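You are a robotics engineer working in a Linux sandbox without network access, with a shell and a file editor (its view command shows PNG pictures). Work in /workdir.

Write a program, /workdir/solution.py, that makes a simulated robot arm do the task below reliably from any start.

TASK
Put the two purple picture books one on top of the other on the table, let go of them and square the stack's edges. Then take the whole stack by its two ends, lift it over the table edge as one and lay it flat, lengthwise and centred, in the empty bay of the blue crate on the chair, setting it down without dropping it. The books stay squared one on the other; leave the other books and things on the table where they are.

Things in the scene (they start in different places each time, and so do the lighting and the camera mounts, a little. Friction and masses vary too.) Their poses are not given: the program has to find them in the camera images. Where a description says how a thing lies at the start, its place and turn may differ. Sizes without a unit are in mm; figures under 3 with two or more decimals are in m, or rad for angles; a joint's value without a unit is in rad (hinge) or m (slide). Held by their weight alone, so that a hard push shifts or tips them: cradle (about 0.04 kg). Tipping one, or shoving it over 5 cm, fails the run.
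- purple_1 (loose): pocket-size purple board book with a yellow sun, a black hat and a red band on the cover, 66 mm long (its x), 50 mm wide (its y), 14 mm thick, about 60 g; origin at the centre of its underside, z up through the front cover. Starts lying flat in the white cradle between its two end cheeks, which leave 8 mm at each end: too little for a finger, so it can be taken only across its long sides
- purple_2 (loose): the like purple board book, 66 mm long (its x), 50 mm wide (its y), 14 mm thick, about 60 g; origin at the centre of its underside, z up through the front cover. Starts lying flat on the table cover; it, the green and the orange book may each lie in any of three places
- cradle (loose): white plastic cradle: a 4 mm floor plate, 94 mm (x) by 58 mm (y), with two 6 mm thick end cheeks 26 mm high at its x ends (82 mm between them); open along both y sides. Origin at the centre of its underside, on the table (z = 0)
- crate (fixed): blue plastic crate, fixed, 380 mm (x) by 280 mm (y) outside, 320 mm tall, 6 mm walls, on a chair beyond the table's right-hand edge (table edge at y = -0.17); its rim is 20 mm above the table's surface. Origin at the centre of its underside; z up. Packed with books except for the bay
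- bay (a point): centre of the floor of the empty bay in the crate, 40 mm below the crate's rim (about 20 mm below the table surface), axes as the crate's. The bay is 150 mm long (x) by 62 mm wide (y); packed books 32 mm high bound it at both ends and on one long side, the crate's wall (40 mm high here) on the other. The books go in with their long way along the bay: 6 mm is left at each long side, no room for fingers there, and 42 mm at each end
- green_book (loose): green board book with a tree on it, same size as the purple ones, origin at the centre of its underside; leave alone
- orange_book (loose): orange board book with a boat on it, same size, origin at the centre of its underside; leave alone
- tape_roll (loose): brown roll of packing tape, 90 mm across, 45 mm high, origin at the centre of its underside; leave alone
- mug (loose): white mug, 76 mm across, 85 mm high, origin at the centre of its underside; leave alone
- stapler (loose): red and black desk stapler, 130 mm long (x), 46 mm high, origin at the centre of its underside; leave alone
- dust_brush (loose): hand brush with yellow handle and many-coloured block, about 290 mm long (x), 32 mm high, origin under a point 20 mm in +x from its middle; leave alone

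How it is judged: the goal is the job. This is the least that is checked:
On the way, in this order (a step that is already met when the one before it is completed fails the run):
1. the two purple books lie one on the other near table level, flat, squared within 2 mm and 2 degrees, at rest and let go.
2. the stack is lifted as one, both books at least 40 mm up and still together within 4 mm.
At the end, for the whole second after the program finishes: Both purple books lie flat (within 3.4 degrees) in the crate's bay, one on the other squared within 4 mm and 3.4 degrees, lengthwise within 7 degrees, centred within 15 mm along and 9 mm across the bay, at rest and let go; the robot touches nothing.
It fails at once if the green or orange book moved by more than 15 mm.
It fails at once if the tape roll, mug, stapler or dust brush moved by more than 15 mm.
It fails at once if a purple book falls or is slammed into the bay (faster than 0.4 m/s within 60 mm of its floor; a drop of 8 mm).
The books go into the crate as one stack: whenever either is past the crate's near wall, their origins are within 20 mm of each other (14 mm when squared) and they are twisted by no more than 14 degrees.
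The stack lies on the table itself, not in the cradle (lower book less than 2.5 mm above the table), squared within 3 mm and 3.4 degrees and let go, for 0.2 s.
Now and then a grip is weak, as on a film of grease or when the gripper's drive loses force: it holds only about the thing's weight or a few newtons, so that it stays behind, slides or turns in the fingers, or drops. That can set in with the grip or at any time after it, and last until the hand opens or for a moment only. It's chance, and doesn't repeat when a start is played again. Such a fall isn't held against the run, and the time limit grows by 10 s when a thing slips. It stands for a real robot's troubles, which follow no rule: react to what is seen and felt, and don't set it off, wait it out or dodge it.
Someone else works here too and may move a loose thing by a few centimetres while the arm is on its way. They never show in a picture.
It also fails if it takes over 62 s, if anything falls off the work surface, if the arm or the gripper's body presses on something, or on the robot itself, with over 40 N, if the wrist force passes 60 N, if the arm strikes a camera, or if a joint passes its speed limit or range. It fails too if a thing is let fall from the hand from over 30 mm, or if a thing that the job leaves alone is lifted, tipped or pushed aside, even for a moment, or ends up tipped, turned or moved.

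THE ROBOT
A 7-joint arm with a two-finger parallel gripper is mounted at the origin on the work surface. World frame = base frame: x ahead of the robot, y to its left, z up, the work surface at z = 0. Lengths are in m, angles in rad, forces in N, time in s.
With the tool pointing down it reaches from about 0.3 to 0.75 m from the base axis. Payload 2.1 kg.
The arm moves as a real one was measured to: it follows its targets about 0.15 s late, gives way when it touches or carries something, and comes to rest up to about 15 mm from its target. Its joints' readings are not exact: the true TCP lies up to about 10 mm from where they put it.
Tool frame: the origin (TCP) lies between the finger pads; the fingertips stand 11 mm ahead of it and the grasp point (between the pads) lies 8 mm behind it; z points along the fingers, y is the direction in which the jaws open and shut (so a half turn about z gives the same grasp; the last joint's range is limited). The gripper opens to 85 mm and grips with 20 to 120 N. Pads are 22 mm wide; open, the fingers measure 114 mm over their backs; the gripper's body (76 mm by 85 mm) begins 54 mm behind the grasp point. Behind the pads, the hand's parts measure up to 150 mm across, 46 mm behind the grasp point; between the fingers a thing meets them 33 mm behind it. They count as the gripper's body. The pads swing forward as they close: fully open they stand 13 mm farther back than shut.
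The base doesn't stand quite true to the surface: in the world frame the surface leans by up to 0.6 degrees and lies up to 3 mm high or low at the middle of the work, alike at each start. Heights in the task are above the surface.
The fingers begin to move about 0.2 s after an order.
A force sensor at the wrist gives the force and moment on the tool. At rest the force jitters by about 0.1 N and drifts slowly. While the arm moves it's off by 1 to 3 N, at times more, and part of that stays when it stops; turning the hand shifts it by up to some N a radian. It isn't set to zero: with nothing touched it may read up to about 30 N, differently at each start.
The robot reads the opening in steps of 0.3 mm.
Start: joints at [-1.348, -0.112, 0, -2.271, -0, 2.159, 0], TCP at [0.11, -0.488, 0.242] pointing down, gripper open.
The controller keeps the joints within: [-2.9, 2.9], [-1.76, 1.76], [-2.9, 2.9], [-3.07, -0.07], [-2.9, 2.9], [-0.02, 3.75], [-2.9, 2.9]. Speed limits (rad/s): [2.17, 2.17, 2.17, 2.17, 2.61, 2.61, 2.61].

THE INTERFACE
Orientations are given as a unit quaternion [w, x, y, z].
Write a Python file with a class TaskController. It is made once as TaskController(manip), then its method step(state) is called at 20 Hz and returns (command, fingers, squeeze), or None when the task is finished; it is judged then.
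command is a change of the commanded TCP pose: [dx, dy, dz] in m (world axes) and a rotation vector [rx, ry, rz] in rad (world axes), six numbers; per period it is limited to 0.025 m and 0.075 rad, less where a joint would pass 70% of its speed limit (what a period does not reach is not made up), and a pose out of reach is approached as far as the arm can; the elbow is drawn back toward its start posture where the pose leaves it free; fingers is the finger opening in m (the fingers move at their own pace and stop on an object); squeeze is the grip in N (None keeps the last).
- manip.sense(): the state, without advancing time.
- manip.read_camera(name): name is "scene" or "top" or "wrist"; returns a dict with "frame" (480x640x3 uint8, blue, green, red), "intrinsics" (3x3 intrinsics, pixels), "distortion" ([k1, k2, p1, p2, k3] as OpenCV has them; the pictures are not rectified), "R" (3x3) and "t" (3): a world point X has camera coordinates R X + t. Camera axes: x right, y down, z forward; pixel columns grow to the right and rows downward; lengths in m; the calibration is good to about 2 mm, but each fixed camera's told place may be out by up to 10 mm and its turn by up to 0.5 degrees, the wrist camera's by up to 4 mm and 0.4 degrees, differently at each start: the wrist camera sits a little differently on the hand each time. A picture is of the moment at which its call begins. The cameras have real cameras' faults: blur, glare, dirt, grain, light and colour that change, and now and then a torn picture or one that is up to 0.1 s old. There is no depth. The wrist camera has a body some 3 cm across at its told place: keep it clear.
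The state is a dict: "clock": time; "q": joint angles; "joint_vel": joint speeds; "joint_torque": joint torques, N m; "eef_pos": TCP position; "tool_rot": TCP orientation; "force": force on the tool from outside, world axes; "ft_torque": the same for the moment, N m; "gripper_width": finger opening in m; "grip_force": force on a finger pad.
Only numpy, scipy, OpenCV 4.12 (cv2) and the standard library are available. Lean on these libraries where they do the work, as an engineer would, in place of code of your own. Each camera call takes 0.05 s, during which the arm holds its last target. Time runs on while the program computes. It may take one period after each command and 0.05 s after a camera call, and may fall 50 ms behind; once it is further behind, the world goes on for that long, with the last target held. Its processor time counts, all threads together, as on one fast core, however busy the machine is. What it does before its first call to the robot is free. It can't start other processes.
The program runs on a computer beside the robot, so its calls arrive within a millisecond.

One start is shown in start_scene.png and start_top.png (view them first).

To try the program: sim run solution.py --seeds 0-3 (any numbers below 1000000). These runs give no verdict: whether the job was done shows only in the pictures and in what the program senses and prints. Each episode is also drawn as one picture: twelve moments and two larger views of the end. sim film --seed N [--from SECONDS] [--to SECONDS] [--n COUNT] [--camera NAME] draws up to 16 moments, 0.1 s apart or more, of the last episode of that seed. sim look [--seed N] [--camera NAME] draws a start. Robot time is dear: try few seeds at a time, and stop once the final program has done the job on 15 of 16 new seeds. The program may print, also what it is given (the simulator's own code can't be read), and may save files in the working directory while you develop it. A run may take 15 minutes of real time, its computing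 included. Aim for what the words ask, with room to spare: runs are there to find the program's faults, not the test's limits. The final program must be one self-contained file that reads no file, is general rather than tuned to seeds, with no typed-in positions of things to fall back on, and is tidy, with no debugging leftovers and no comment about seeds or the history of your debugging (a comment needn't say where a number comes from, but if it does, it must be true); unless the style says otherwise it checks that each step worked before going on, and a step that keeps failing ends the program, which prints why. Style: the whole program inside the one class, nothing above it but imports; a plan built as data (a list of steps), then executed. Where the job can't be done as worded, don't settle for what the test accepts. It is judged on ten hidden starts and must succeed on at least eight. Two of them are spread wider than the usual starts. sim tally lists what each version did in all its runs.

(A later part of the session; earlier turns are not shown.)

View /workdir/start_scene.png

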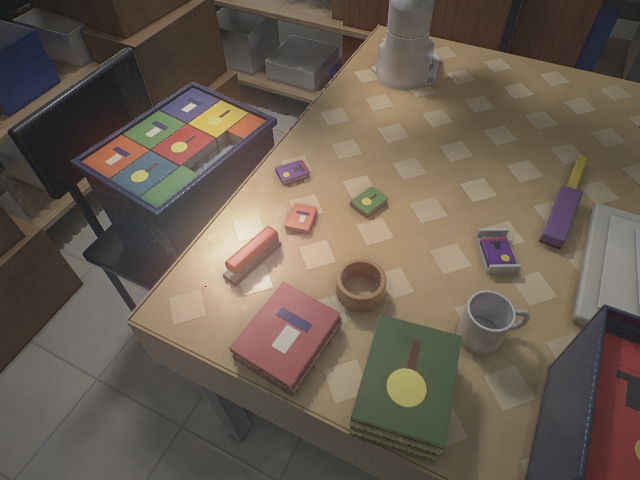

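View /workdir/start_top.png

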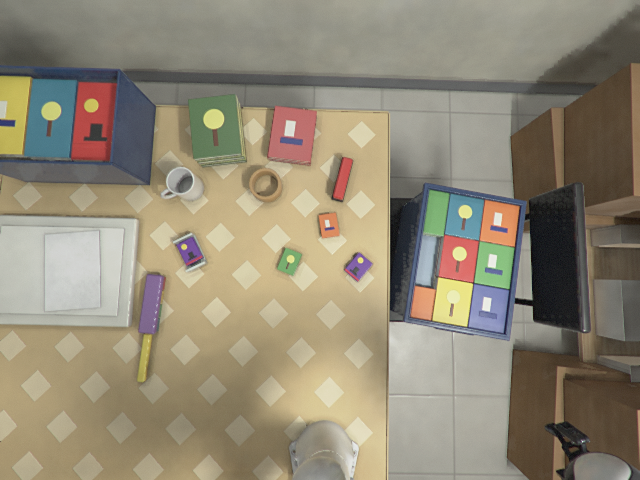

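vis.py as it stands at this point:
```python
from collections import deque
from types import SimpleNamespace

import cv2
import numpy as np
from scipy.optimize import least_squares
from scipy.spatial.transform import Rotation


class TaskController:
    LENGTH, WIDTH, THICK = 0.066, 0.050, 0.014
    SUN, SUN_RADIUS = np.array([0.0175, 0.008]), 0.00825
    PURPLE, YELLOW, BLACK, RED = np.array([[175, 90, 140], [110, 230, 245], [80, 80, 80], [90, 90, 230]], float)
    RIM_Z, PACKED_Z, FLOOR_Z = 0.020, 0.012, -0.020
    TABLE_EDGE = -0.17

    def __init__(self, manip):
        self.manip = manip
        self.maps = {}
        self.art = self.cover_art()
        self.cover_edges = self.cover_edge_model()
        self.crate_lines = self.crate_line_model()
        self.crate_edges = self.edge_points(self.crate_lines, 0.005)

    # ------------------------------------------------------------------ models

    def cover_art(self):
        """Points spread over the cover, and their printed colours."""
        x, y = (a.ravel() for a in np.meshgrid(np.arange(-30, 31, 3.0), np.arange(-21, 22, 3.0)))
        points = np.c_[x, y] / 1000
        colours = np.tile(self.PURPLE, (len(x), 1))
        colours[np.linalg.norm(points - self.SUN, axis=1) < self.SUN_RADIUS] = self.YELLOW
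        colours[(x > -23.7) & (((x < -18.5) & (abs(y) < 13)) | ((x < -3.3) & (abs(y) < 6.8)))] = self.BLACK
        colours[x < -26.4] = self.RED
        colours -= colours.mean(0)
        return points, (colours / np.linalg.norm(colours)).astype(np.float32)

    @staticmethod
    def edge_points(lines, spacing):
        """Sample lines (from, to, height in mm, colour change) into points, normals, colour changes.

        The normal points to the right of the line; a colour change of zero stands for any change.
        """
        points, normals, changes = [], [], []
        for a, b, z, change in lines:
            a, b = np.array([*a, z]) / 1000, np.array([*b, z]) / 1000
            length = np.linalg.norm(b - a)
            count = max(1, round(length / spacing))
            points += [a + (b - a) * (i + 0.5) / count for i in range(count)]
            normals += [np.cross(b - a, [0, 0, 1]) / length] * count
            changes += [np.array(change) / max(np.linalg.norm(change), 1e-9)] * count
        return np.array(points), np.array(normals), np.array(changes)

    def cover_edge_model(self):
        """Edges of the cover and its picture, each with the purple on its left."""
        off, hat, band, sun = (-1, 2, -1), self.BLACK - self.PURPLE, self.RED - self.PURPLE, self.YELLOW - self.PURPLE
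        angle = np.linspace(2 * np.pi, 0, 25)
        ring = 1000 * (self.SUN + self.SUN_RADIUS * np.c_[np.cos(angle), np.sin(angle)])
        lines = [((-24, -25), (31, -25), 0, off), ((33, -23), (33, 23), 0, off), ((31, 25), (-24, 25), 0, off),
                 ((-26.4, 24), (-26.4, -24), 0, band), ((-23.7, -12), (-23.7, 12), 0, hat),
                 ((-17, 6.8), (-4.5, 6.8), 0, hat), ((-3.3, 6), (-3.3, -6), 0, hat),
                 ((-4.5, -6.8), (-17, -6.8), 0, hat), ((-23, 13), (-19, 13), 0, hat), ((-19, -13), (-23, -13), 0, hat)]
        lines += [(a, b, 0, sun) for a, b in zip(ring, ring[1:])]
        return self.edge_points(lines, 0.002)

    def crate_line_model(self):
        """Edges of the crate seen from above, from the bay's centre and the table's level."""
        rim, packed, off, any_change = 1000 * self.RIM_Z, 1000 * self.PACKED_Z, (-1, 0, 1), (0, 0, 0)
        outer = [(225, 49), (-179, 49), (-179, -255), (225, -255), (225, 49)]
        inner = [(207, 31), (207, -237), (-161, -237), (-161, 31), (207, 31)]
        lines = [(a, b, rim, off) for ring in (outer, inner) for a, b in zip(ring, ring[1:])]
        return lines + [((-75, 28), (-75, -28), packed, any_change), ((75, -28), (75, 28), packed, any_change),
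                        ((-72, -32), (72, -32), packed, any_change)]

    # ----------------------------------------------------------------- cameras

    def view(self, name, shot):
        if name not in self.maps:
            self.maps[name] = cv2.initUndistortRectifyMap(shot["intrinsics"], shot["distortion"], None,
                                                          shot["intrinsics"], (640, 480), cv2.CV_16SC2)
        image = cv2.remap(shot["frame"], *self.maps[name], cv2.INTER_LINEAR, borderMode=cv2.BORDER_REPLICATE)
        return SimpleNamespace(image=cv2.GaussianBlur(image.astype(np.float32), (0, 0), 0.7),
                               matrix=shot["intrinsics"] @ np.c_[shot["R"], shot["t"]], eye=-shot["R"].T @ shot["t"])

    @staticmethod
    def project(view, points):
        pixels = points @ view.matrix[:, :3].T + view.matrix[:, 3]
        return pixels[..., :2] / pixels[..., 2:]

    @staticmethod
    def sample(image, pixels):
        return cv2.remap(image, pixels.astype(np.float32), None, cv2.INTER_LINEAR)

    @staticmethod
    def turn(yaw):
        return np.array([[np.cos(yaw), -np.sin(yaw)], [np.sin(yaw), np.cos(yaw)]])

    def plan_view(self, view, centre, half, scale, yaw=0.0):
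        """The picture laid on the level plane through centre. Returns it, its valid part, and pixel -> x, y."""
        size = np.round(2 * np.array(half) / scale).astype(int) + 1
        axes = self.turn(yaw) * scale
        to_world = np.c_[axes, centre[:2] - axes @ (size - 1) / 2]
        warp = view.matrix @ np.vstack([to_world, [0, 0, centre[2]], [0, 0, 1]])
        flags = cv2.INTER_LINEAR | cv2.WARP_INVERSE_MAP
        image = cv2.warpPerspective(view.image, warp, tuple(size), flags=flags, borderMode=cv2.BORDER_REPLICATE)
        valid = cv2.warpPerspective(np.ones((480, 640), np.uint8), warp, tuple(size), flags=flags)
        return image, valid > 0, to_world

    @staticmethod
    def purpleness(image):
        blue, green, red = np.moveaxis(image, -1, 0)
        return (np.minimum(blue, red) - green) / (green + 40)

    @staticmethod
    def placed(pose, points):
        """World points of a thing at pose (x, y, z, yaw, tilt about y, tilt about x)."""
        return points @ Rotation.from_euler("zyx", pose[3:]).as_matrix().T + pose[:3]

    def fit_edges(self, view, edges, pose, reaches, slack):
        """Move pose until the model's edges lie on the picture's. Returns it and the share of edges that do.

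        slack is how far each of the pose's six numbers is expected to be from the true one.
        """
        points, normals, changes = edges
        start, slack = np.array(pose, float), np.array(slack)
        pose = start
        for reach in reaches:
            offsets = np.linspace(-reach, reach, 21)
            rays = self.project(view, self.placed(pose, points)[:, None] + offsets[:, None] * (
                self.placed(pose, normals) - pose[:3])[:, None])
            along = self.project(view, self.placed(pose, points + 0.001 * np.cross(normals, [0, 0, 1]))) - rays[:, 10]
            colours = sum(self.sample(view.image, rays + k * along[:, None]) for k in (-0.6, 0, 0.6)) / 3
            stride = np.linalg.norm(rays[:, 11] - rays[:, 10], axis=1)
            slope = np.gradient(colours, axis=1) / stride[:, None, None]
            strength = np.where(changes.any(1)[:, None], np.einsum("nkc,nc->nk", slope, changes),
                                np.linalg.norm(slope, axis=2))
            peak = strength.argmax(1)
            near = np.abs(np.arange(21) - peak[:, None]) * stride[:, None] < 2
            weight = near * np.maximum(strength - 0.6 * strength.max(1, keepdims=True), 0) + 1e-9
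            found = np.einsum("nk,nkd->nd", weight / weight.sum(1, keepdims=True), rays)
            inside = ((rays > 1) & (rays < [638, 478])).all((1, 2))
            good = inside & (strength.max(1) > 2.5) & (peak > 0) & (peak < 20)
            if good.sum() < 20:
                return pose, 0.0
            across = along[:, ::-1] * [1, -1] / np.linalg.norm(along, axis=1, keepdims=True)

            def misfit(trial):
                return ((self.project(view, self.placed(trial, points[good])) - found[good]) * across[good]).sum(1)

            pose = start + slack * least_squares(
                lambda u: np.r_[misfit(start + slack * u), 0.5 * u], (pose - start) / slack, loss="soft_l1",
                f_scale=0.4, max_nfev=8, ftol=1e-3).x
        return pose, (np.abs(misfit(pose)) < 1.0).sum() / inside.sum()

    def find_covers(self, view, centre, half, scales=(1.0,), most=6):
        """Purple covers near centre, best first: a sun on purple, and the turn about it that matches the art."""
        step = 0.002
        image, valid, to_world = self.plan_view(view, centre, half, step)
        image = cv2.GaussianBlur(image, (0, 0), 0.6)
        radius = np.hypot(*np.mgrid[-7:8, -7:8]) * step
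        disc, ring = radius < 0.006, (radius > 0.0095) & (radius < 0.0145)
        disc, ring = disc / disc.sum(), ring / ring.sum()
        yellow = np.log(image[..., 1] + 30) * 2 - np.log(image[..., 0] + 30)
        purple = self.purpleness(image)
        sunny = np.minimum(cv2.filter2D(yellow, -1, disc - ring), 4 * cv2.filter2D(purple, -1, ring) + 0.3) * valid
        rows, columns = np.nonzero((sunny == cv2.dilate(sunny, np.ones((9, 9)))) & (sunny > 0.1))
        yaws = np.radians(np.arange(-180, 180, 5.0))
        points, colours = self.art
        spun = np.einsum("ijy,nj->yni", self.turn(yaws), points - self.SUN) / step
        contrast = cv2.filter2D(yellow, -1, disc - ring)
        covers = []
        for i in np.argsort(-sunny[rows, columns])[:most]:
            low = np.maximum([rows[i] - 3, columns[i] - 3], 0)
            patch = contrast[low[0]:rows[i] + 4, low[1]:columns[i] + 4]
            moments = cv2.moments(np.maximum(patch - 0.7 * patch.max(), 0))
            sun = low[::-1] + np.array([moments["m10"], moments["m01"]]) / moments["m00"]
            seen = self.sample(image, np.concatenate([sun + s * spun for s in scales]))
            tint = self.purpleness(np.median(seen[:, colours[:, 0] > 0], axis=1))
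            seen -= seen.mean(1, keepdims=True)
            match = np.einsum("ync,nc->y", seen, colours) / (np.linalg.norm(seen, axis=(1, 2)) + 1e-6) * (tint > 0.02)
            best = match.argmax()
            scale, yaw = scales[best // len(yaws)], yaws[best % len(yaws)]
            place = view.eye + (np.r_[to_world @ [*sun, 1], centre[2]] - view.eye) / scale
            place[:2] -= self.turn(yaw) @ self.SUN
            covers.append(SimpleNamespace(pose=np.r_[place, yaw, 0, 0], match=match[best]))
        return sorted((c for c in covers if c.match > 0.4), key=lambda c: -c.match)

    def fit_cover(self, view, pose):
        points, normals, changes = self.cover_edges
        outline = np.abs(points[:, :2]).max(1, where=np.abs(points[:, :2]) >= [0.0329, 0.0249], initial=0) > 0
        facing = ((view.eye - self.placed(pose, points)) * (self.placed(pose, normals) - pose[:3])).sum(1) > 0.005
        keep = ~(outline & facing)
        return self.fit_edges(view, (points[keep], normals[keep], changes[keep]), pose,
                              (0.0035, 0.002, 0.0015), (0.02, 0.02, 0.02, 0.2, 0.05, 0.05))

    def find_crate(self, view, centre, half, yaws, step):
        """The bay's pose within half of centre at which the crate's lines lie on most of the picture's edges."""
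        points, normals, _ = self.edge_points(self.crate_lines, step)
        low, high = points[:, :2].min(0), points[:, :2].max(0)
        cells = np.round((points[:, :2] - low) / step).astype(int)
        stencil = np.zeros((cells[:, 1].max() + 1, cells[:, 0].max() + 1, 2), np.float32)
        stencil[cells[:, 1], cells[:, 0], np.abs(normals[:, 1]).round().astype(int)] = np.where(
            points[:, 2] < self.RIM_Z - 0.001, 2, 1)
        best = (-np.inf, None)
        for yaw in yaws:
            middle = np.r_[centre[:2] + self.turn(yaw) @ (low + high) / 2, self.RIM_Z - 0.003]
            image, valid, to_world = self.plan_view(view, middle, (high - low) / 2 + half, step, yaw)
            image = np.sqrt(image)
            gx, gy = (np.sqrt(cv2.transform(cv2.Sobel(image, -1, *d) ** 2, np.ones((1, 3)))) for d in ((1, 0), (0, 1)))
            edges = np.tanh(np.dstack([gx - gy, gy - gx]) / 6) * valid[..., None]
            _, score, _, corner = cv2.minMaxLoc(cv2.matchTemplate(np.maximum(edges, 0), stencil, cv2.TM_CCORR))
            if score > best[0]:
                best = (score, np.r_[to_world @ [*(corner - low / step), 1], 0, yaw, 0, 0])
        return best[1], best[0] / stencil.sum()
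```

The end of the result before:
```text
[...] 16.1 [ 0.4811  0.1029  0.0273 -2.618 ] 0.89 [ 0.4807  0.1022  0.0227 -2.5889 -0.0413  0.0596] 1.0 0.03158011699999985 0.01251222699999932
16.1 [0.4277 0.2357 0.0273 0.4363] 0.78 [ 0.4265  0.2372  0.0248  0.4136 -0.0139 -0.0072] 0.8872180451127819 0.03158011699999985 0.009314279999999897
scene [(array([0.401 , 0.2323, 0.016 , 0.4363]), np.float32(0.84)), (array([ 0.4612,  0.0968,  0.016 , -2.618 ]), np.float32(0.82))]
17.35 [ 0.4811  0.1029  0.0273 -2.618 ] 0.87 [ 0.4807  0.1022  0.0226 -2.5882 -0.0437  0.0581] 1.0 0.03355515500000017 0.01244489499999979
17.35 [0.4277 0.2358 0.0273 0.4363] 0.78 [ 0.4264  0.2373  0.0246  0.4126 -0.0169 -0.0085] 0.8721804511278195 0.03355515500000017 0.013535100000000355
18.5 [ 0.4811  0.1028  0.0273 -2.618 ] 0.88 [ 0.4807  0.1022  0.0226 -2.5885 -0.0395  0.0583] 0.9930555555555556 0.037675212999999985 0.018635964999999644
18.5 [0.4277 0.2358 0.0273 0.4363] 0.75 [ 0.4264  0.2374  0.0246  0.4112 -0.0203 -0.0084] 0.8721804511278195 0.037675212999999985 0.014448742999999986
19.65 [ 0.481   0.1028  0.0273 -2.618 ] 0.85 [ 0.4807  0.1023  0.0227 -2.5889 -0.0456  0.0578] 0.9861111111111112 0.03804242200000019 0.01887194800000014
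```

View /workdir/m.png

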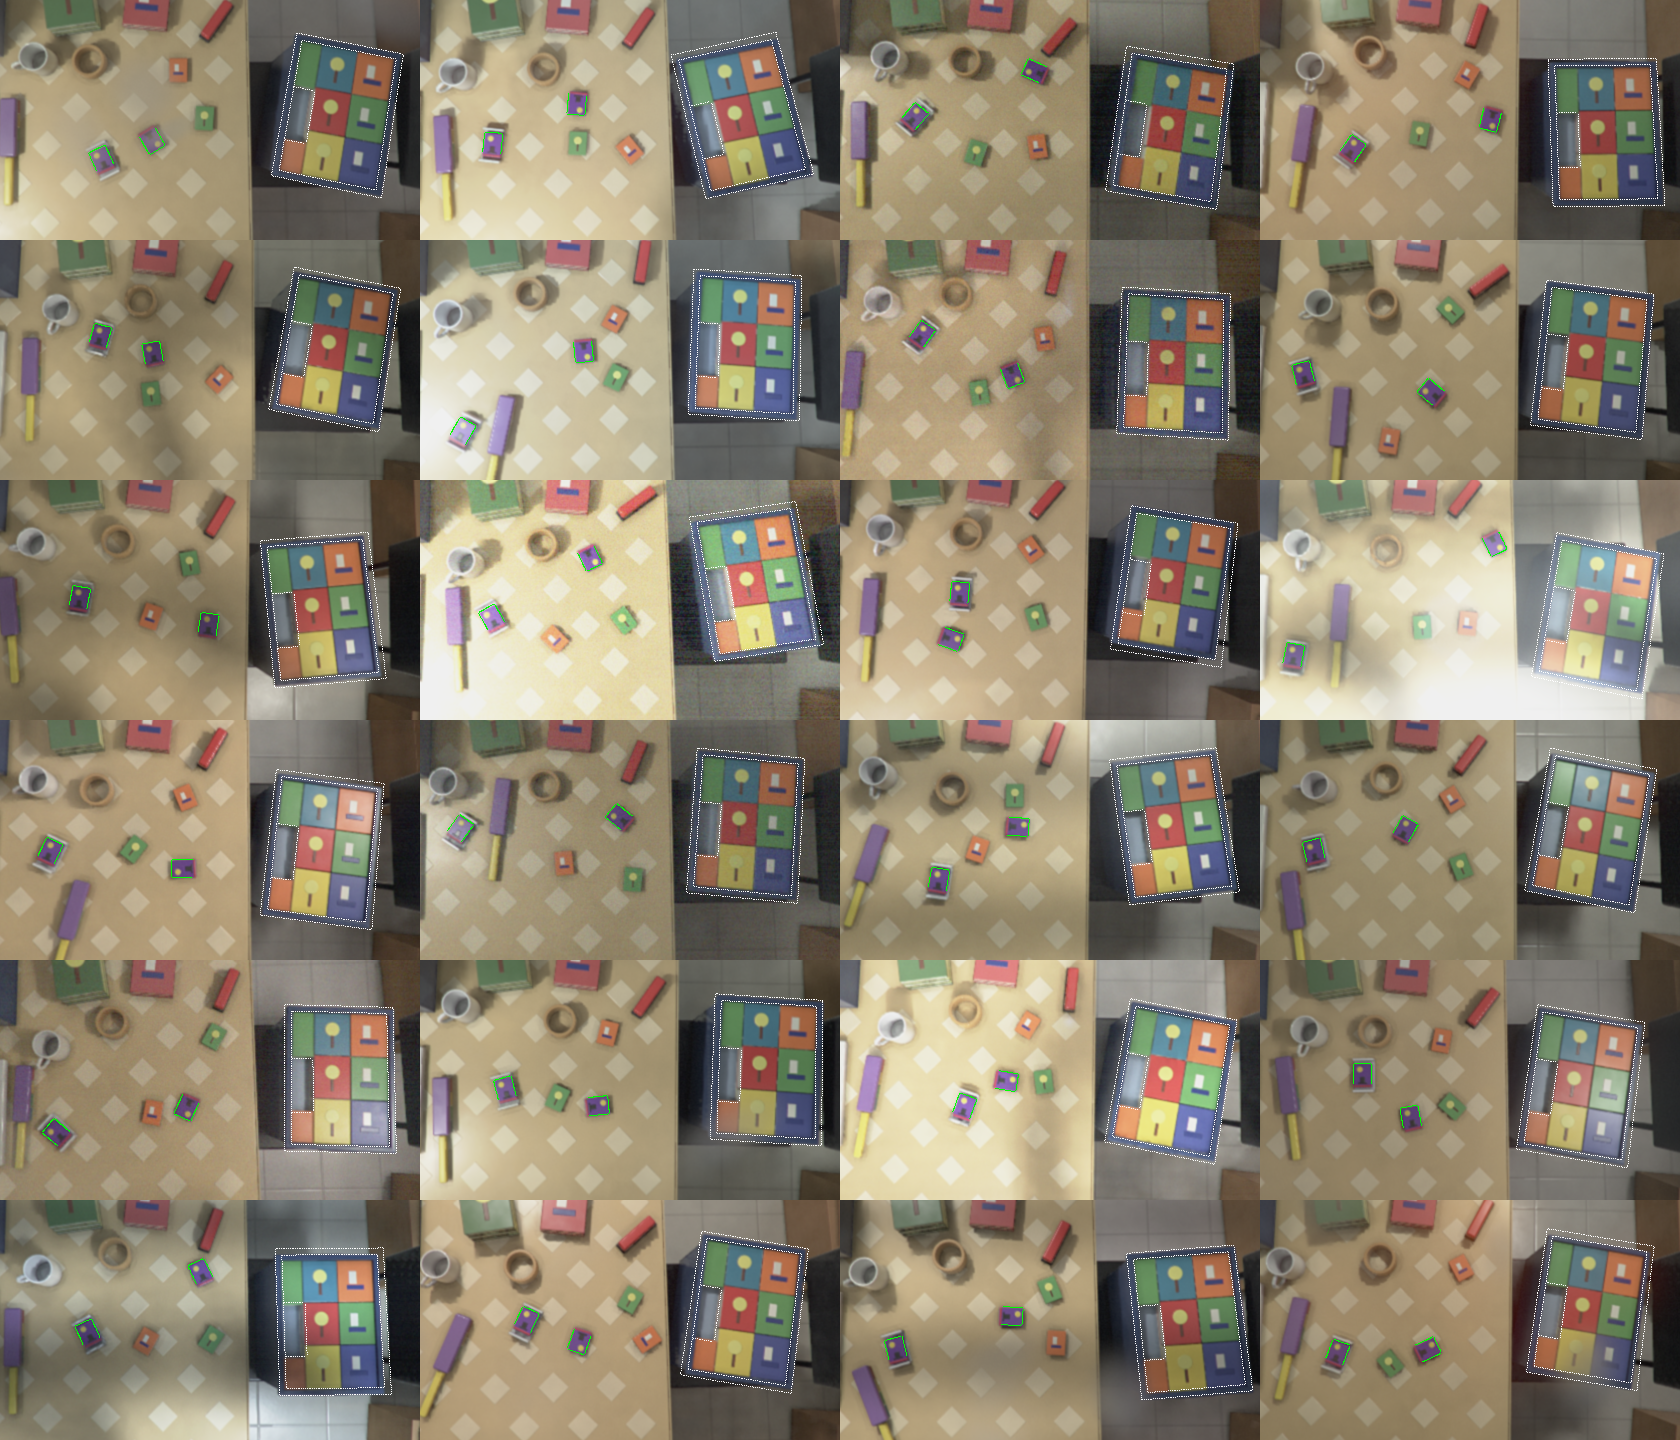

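```bash
cd /workdir; python3 - <<'E'
v=open('vis.py').read()
head,rest=v.split("    # ------------------------------------------------------------------ models\n")
head='''from collections import Counter, deque
from types import SimpleNamespace

import cv2
import numpy as np
from scipy.optimize import least_squares
from scipy.spatial.transform import Rotation


class TaskController:
    """Stacks the two purple books, squares the stack with the jaws and lays it in the crate's bay.

    A pose is (x, y, z, yaw, tilt about y, tilt about x). A book's pose is that of its cover's centre.
    The fixed cameras only say where to look; what is touched is first measured with the wrist camera.
    Actions are generators that yield once per control period.
    """

    class Fault(Exception):
        """A step did not work."""

    PERIOD = 0.05
    TRIES = 4

    LENGTH, WIDTH, THICK = 0.066, 0.050, 0.014
    SUN, SUN_RADIUS = np.array([0.0175, 0.008]), 0.00825
    PURPLE, YELLOW, BLACK, RED = np.array([[175, 90, 140], [110, 230, 245], [80, 80, 80], [90, 90, 230]], float)
    CRADLE_FLOOR = 0.004
    RIM_Z, PACKED_Z, FLOOR_Z = 0.020, 0.012, -0.020
    TABLE_EDGE = -0.17

    DOWN = Rotation.from_euler("x", np.pi)
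    SQUEEZE = 50.0
    HOVER = 0.085       # TCP above a cover while looking at it
    TIP_GAP = 0.0035    # fingertips above the underside of what they hold

    def __init__(self, manip):
        self.manip = manip
        self.maps = {}
        self.art = self.cover_art()
        self.cover_edges = self.cover_edge_model()
        self.crate_lines = self.crate_line_model()
        self.crate_edges = self.edge_points(self.crate_lines, 0.005)

        self.plan = [
            ("find the books and the crate", self.find_things),
            ("measure the bay", self.measure_bay),
            ("pick up the top book", self.pick_book),
            ("lay it on the other", self.stack_book),
            ("square the long sides", self.square_sides),
            ("square the ends", self.square_ends),
            ("lift the stack", self.lift_stack),
            ("lay the stack in the bay", self.lay_stack),
            ("check the result", self.check_result),
        ]
        self.job = self.execute()

        self.state = self.pose = self.goal = self.sent = self.history = None
        self.sag = np.zeros(6)
        self.forces = deque(maxlen=4)
        self.speed = 0.0
        self.touching = False
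        self.opening = 0.085
        self.top = self.base = self.bay = self.held = self.source = None
        self.side_bias = 0.0
        self.height_bias = None

    def step(self, state):
        self.state = state
        pose = self.hand_pose(state)
        if self.goal is None:
            self.pose, self.goal, self.sent = pose, pose.copy(), pose.copy()
            self.history = deque([pose] * 6, maxlen=6)
        self.speed = self.distance(pose - self.pose) / self.PERIOD
        self.pose = pose
        self.forces.append(np.array(state["force"]))
        if next(self.job, "finished") == "finished":
            return None
        return self.servo(), self.opening, self.SQUEEZE

    # -------------------------------------------------------------------- plan

    def execute(self):
        steps = list(self.plan)
        while steps:
            name, action = steps.pop(0)
            yield from action()
            print(name, self.state["clock"])

    def find_things(self):
        view = self.look("top")
        self.bay, score = self.find_crate(view, np.array([0.52, self.TABLE_EDGE - 0.16, 0]), 0.17,
                                          np.radians(np.arange(-36, 37, 2.0)), 0.005)
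        covers = self.find_covers(view, np.array([0.52, 0.18, 0.016]), (0.3, 0.38), most=10)[:2]
        self.look("scene")
        self.base, self.top = sorted((c.pose for c in covers), key=lambda p: p[1])
        yield

    def measure_bay(self):
        yaw = self.bay[3] - np.pi / 2
        yield from self.move(self.bay[:2] + self.turn(yaw) @ [0.072, 0.019], 0.13, yaw)
        yield from self.settle()
        view = self.look("wrist")
        pose, score = self.find_crate(view, self.bay, 0.04, self.bay[3] + np.radians(np.arange(-4, 5, 1.0)), 0.003)
        self.bay, share = self.fit_edges(view, self.crate_edges, pose, (0.006, 0.003, 0.002), (0.02, 0.02, 0.02, 0.1, 0.001, 0.001))
        print("bay", pose, score, self.bay, share)

    def pick_book(self):
        self.top = yield from self.inspect(self.top, 0)
        self.top = yield from self.reach_around(self.top, 0, 0.078, self.THICK, self.CRADLE_FLOOR)
        yield from self.grip(self.WIDTH)
        self.held = yield from self.see_held(self.top)
        self.side_bias = self.held[1]
        yield from self.move(self.goal[:2], self.goal[2] + 0.085, self.goal[3])

    def stack_book(self):
        self.base = yield from self.inspect(self.base, 0, ahead=0.068)
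        self.held = yield from self.see_held(self.placed_held())
        target = self.base + [0, 0, self.THICK, 0, 0, 0]
        yield from self.bring(target, 0.008)
        yield from self.settle(0.001)
        yield from self.set_down(target)
        yield from self.release(0.064)
        self.top = target

    def square_sides(self):
        self.top = yield from self.reach_around(self.top, 0, 0.064, 2 * self.THICK, 0)
        yield from self.grip(self.WIDTH)
        yield from self.release(0.064)
        yield from self.move(self.goal[:2], self.top[2] + 0.03, self.goal[3])

    def square_ends(self):
        self.top = yield from self.inspect(self.top, np.pi / 2, then=self.bay[3] - np.pi / 2)
        self.top = yield from self.reach_around(self.top, np.pi / 2, 0.080, 2 * self.THICK, 0)
        yield from self.grip(self.LENGTH)
        yield from self.release(0.078)
        yield from self.wait(0.4)
        self.top = yield from self.see_cover(self.top)

    def lift_stack(self):
        yield from self.grip(self.LENGTH)
        self.held = yield from self.see_held(self.top)
        yield from self.move(self.goal[:2], self.goal[2] + 0.062, self.goal[3])
        yield from self.settle()
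        self.held = yield from self.see_held(self.placed_held())

    def lay_stack(self):
        target = self.bay + [0, 0, self.FLOOR_Z + 2 * self.THICK, 0, 0, 0]
        yield from self.bring(target, 0.075, self.bay[3] - np.pi / 2)
        yield from self.settle(0.002)
        self.held = yield from self.see_held(self.placed_held())
        view = self.look("wrist")
        print("bay", self.fit_edges(view, self.crate_edges, self.bay, (0.004, 0.002), (0.02, 0.02, 0.001, 0.1, 0.001, 0.001)))
        yield from self.bring(target, 0.048)
        yield from self.settle(0.001)
        yield from self.bring(target, 0.008, speed=0.06)
        yield from self.set_down(target)
        yield from self.release(0.080)
        yield from self.move(self.goal[:2], self.goal[2] + 0.07, self.goal[3])
        self.top = target

    def check_result(self):
        self.top = yield from self.inspect(self.top, np.pi / 2, ahead=0.06)
        print("final", self.turn(-self.bay[3]) @ (self.top - self.bay)[:2], (self.top - self.bay)[2:])

    # ---------------------------------------------------------------- handling

    def inspect(self, book, across, ahead=0.03, then=None):
        yaw = self.hand_yaw(book, book[3] + across, then)
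        yield from self.move(book[:2] + self.turn(yaw) @ [ahead, 0], max(book[2] + self.HOVER, self.goal[2] * (self.held is not None)), yaw)
        yield from self.settle()
        return (yield from self.see_cover(book))

    def hand_yaw(self, place, yaw, then=None):
        """The nearer of the two equal grasps that the last joint can reach, counting the turn that follows."""
        bearing = np.arctan2(place[1], place[0])
        options = [a for a in yaw + np.pi * np.arange(-3, 4) if abs(a - bearing) < 2.45]
        return min(options, key=lambda a: abs(a - self.goal[3]) + (0 if then is None else abs(a - then)))

    @staticmethod
    def tip_reach(opening):
        """How far the fingertips stand ahead of the TCP: they swing back as the jaws open."""
        return 0.011 - np.interp(opening, [0.02, 0.035, 0.05, 0.066, 0.076, 0.085], [0, 0.0009, 0.003, 0.0065, 0.0096, 0.013])

    def reach_around(self, book, across, opening, height, under):
        self.opening = opening
        yaw = self.hand_yaw(book, book[3] + across)
        if self.goal[2] > book[2] + 0.03:
            yield from self.move(book[:2] - self.turn(yaw) @ [0, self.side_bias], book[2] + 0.012 + self.tip_reach(opening), yaw)
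        yield from self.settle()
        book = yield from self.see_cover(book)
        yaw = self.hand_yaw(book, book[3] + across)
        place = book[:2] - self.turn(yaw) @ [0, self.side_bias]
        table = book[2] - height - under + self.tip_reach(opening)
        yield from self.move(place, table + 0.009, yaw, speed=0.08)
        touched = yield from self.feel_down(table - 0.009)
        print("touch", touched, (self.pose[2] - table) * 1000, self.pose[2] - self.tip_reach(opening))
        size = self.LENGTH if across else self.WIDTH
        self.touching = False
        yield from self.move(place, self.pose[2] - self.tip_reach(opening) + under + self.TIP_GAP + self.tip_reach(size), yaw)
        yield from self.settle(0.001)
        return book

    def grip(self, size):
        self.opening = 0.0
        yield from self.wait(0.3)
        for _ in range(20):
            width = self.state["gripper_width"]
            yield from self.wait(0.1)
            if abs(width - self.state["gripper_width"]) < 0.0004:
                break
        print("grip", self.state["gripper_width"], self.state["grip_force"])

    def release(self, opening):
        self.opening = opening
        self.held = None
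        yield from self.wait(0.25)
        for _ in range(20):
            if self.state["gripper_width"] > opening - 0.002:
                break
            yield
        self.touching = False

    def placed_held(self):
        return np.r_[self.pose[:2] + self.turn(self.pose[3]) @ self.held[:2], self.pose[2:4] + self.held[2:4], 0, 0]

    def bring(self, target, above, near=None, speed=0.3):
        """Carry what is held so that its cover is straight above target."""
        yaw = self.hand_yaw(target, target[3] - self.held[3]) if near is None else near + (
            target[3] - self.held[3] - near + np.pi / 2) % np.pi - np.pi / 2
        yield from self.move(target[:2] - self.turn(yaw) @ self.held[:2], target[2] + above - self.held[2], yaw, speed)

    def set_down(self, target):
        level = target[2] - self.held[2]
        touched = yield from self.feel_down(level - 0.008)
        print("set down", touched, (self.pose[2] - level) * 1000, (self.pose - self.goal) * 1000)

    def see_cover(self, guess, half=0.09):
        for _ in range(3):
            view = self.look("wrist")
            for cover in self.find_covers(view, guess[:3], (half, half), (0.91, 0.955, 1.0, 1.045, 1.09), 3):
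                pose, share = self.fit_cover(view, cover.pose)
                print("  cover", self.state["clock"], cover.match, share, pose)
                if share > 0.6:
                    return pose
            yield
        raise self.Fault("no book")

    def see_held(self, guess):
        book = yield from self.see_cover(guess, 0.045)
        offset = book - self.pose
        held = np.r_[self.turn(-self.pose[3]) @ offset[:2], offset[2:]]
        print("  held", held)
        return held

    # ------------------------------------------------------------------ motion

    def hand_pose(self, state):
        angles = (Rotation.from_quat(state["tool_rot"], scalar_first=True) * self.DOWN.inv()).as_euler("zyx")
        if self.pose is not None:
            angles[0] = self.pose[3] + (angles[0] - self.pose[3] + np.pi) % (2 * np.pi) - np.pi
        return np.r_[state["eef_pos"], angles]

    @staticmethod
    def distance(change):
        """Size of a change of pose, a turn counted at the rim of the hand."""
        return np.hypot(np.linalg.norm(change[:3]), 0.08 * np.linalg.norm(change[3:]))

    def servo(self):
        """The command toward self.goal. The arm's sag behind its delayed targets is learnt and made up for."""
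        if not self.touching:
            due = np.mean(list(self.history)[:5], axis=0)
            pace = self.distance(self.history[-1] - self.history[0]) / (5 * self.PERIOD)
            self.sag += 0.3 / (1 + (pace / 0.06) ** 2) * (due - self.pose - self.sag)
            self.sag = np.clip(self.sag, *np.outer([-1, 1], [0.025] * 3 + [0.12] * 3))
        target = self.goal + self.sag
        turn = Rotation.from_euler("zyx", target[3:]) * Rotation.from_euler("zyx", self.sent[3:]).inv()
        command = np.r_[target[:3] - self.sent[:3], turn.as_rotvec()]
        self.sent = target
        self.history.append(target)
        return command

    def wait(self, seconds):
        for _ in range(round(seconds / self.PERIOD)):
            yield

    def move(self, place, z, yaw, speed=0.4):
        """A smooth straight move with the hand pointing down."""
        start, end = self.goal.copy(), np.r_[place, z, yaw, 0, 0]
        length, angle = np.linalg.norm((end - start)[:3]), abs(end[3] - start[3])
        seconds = max(1.5 * length / speed, 1.5 * angle / 1.35, np.sqrt(6 * length / 1.5), np.sqrt(angle))
        count = int(np.ceil(seconds / self.PERIOD))
        for u in np.arange(1, count + 1) / count:
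            self.goal = start + (end - start) * u * u * (3 - 2 * u)
            yield

    def settle(self, tolerance=0.01):
        """Wait until the hand is still and near its goal."""
        still = 0
        for _ in range(24):
            still = still + 1 if self.speed < 0.012 else 0
            if still >= 2 and self.distance(self.goal - self.pose) < tolerance * 1.2:
                return
            yield

    def feel_down(self, lowest):
        """Creep down until something pushes back, or to lowest. Says whether it did."""
        free = np.mean(self.forces, axis=0)[2]
        while self.pose[2] > lowest and self.goal[2] > lowest - 0.008:
            self.goal[2] -= 0.02 * self.PERIOD
            yield
            push = self.forces[-1][2] - free
            if push > 4:
                self.goal[2] = self.pose[2]
                self.touching = True
                return True
        return False

    def look(self, name):
        return self.view(name, self.manip.read_camera(name))

'''
open('solution.py','w').write(head+"    # ------------------------------------------------------------------ models\n"+rest)
E
cat > wrap.txt <<'E'


import pickle, os, time
np.set_printoptions(precision=4, suppress=True, linewidth=200)
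Base = TaskController
class TaskController(Base):
    def __init__(s, m):
        s.L = []; s.P = []
        class M:
            def sense(_): return m.sense()
            def read_camera(_, n):
                st = m.sense(); c = m.read_camera(n); s.P.append((n, st, c)); return c
        super().__init__(M())
    def step(s, st):
        try:
            r = super().step(st)
        except Exception:
            import traceback; print(traceback.format_exc()); r = None
        s.L.append((st, s.pose.copy(), s.goal.copy(), s.sag.copy(), s.opening))
        if r is None or 60.0 < st['clock'] and not hasattr(s, 'fn'):
            s.fn = getattr(s, 'fn', f'd/r{time.time_ns()}.pkl'); pickle.dump((s.L, s.P), open(s.fn, 'wb')); print('saved', s.fn)
        return r
E
cat > go.sh <<'E'
cat solution.py wrap.txt > dev.py; sim run dev.py --seeds $1
E
sh go.sh 0-1
```

```text
seed 0: ran (12.07 s, 0.07 s of it while the program computed)
  peaks (forces smoothed over 0.04 s; joint_speed as a share of its limit): {'wrist_N': 12.17, 'joint_speed': 0.42}
  printed:
    find the books and the crate 0.2167
    bay [ 0.5444 -0.3204  0.     -0.2269  0.      0.    ] 0.4585131 [ 0.544  -0.321  -0.0002 -0.2121 -0.0149 -0.0317] 0.24468085106382978
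    measure the bay 2.6667
      cover 5.9167 0.9312638 0.9440993788819876 [ 0.4286  0.2366  0.0238  0.4153 -0.0026  0.0016]
      cover 7.5167 0.66670007 0.8509316770186336 [ 0.4275  0.2374  0.024   0.4141 -0.0116 -0.0037]
    touch True -1.9489669165810652 0.0040657361059779915
    grip 0.048384 54.04308199882507
      cover 10.4667 0.5756314 0.5962732919254659 [ 0.4268  0.2382  0.0246  0.4181 -0.0161 -0.0042]
      cover 10.5667 0.57402635 0.5838509316770186 [ 0.4258  0.2377  0.024   0.4181 -0.0144 -0.0049]
      cover 10.6667 0.5666816 0.5838509316770186 [ 0.4255  0.2375  0.0238  0.4182 -0.0134 -0.0057]
    Traceback (most recent call last):
      File "/workdir/dev.py", line 526, in step
        r = super().step(st)
      File "/workdir/dev.py", line 76, in step
        if next(self.job, "finished") == "finished":
           ~~~~^^^^^^^^^^^^^^^^^^^^^^
      File "/workdir/dev.py", line 86, in execute
        yield from action()
      File "/workdir/dev.py", line 111, in pick_book
        self.held = yield from self.see_held(self.top)
                    ^^^^^^^^^^^^^^^^^^^^^^^^^^^^^^^^^^
      File "/workdir/dev.py", line 249, in see_held
        book = yield from self.see_cover(guess, 0.045)
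               ^^^^^^^^^^^^^^^^^^^^^^^^^^^^^^^^^^^^^^^
      File "/workdir/dev.py", line 246, in see_cover
        raise self.Fault("no book")
    program.TaskController.Fault: no book
    
    saved d/r1799215009490862191.pkl
seed 1: ran (37.21 s, 0.06 s of it while the program computed)
  peaks (forces smoothed over 0.04 s; joint_speed as a share of its limit): {'wrist_N': 10.21, 'joint_speed': 0.49}
  printed:
    find the books and the crate 0.2083
    bay [ 0.4922 -0.2908  0.      0.1571  0.      0.    ] 0.39964187 [ 0.4921 -0.2927  0.0012  0.1723  0.0003 -0.0006] 0.46099290780141844
    measure the bay 2.6583
      cover 5.7083 0.93087 0.937888198757764 [ 0.4758  0.3289  0.0238 -0.1328 -0.0051 -0.0033]
      cover 6.8583 0.92266804 0.8571428571428571 [ 0.4747  0.3291  0.0236 -0.1301 -0.0048  0.007 ]
    touch True -1.4956105470949947 0.004062628779729834
    grip 0.048384 54.36168909072876
      cover 9.8083 0.8498518 0.6335403726708074 [ 0.4741  0.3256  0.0244 -0.1276 -0.0109  0.0025]
      held [ 0.0004 -0.0029  0.0032  0.0025 -0.0111  0.0036]
    pick up the top book 10.4583
      cover 12.4083 0.91149795 0.9565217391304348 [ 0.5883  0.0864  0.0209  3.0091 -0.0486 -0.0276]
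      cover 12.4083 0.8492738 0.6521739130434783 [ 0.6382  0.0881  0.1073 -0.1729 -0.0103  0.0041]
      held [ 0.0004 -0.0022  0.0031  0.003  -0.0123  0.0071]
    set down True -0.6417292927525347 [-2.8235  0.1025  0.     -0.2871 -3.8843  4.7935]
    lay it on the other 15.1083
      cover 15.1583 0.90470684 0.8385093167701864 [ 0.5857  0.0859  0.0348 -0.1355 -0.0075 -0.007 ]
    touch True -1.4172207805614387 0.005352056368067464
    grip 0.049248 54.09408375620842
    square the long sides 18.9083
      cover 20.9083 0.9240177 1.0 [ 0.5796  0.0865  0.0358 -0.1424  0.0297  0.0071]
      cover 22.5083 0.75907654 0.9624060150375939 [ 0.5789  0.0873  0.0351 -0.1399  0.004  -0.0031]
    touch True -1.3813222280494335 0.005712112504857516
    grip 0.06508800000000001 58.26122805476189
      cover 26.4583 0.7298 0.8947368421052632 [ 0.5767  0.0874  0.0349 -0.1421  0.001  -0.0069]
    square the ends 26.4583
    grip 0.06508800000000001 58.86489853262901
      cover 26.9083 0.6770571 0.8421052631578947 [ 0.5787  0.0875  0.0357 -0.1434  0.0023 -0.0057]
      held [-0.0001 -0.003   0.0196  1.5673  0.0034 -0.006 ]
      cover 28.0083 0.68813044 0.849624060150376 [ 0.5744  0.0868  0.0921 -0.1443  0.0179 -0.0095]
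      held [-0.0002 -0.0027  0.0196  1.5663  0.0043 -0.008 ]
    lift the stack 28.0083
      cover 30.7583 0.7586101 0.7744360902255639 [ 0.4925 -0.2945  0.0838  0.1731 -0.005  -0.01  ]
      held [-0.0003 -0.003   0.0195  1.5665  0.0014 -0.0057]
    bay (array([ 0.4911, -0.2919, -0.0023,  0.1716, -0.0007, -0.0046]), np.float64(0.4146341463414634))
    set down True 8.541277692769075 [ 0.0649  0.2689  0.     -0.1497 -5.3498 -1.8572]
    lay the stack in the bay 34.5583
      cover 35.8583 0.92667085 0.968944099378882 [ 0.4948 -0.2955  0.0169  0.192   0.0111  0.0289]
    final [ 0.0022 -0.0032] [0.0157 0.0197 0.0108 0.0295]
    check the result 35.8583
    saved d/r1799215039261601617.pkl
seed 0 drawn, picture: /workdir/pics/film_3_0.png
seed 1 drawn, picture: /workdir/pics/film_3_1.png
2 run
```

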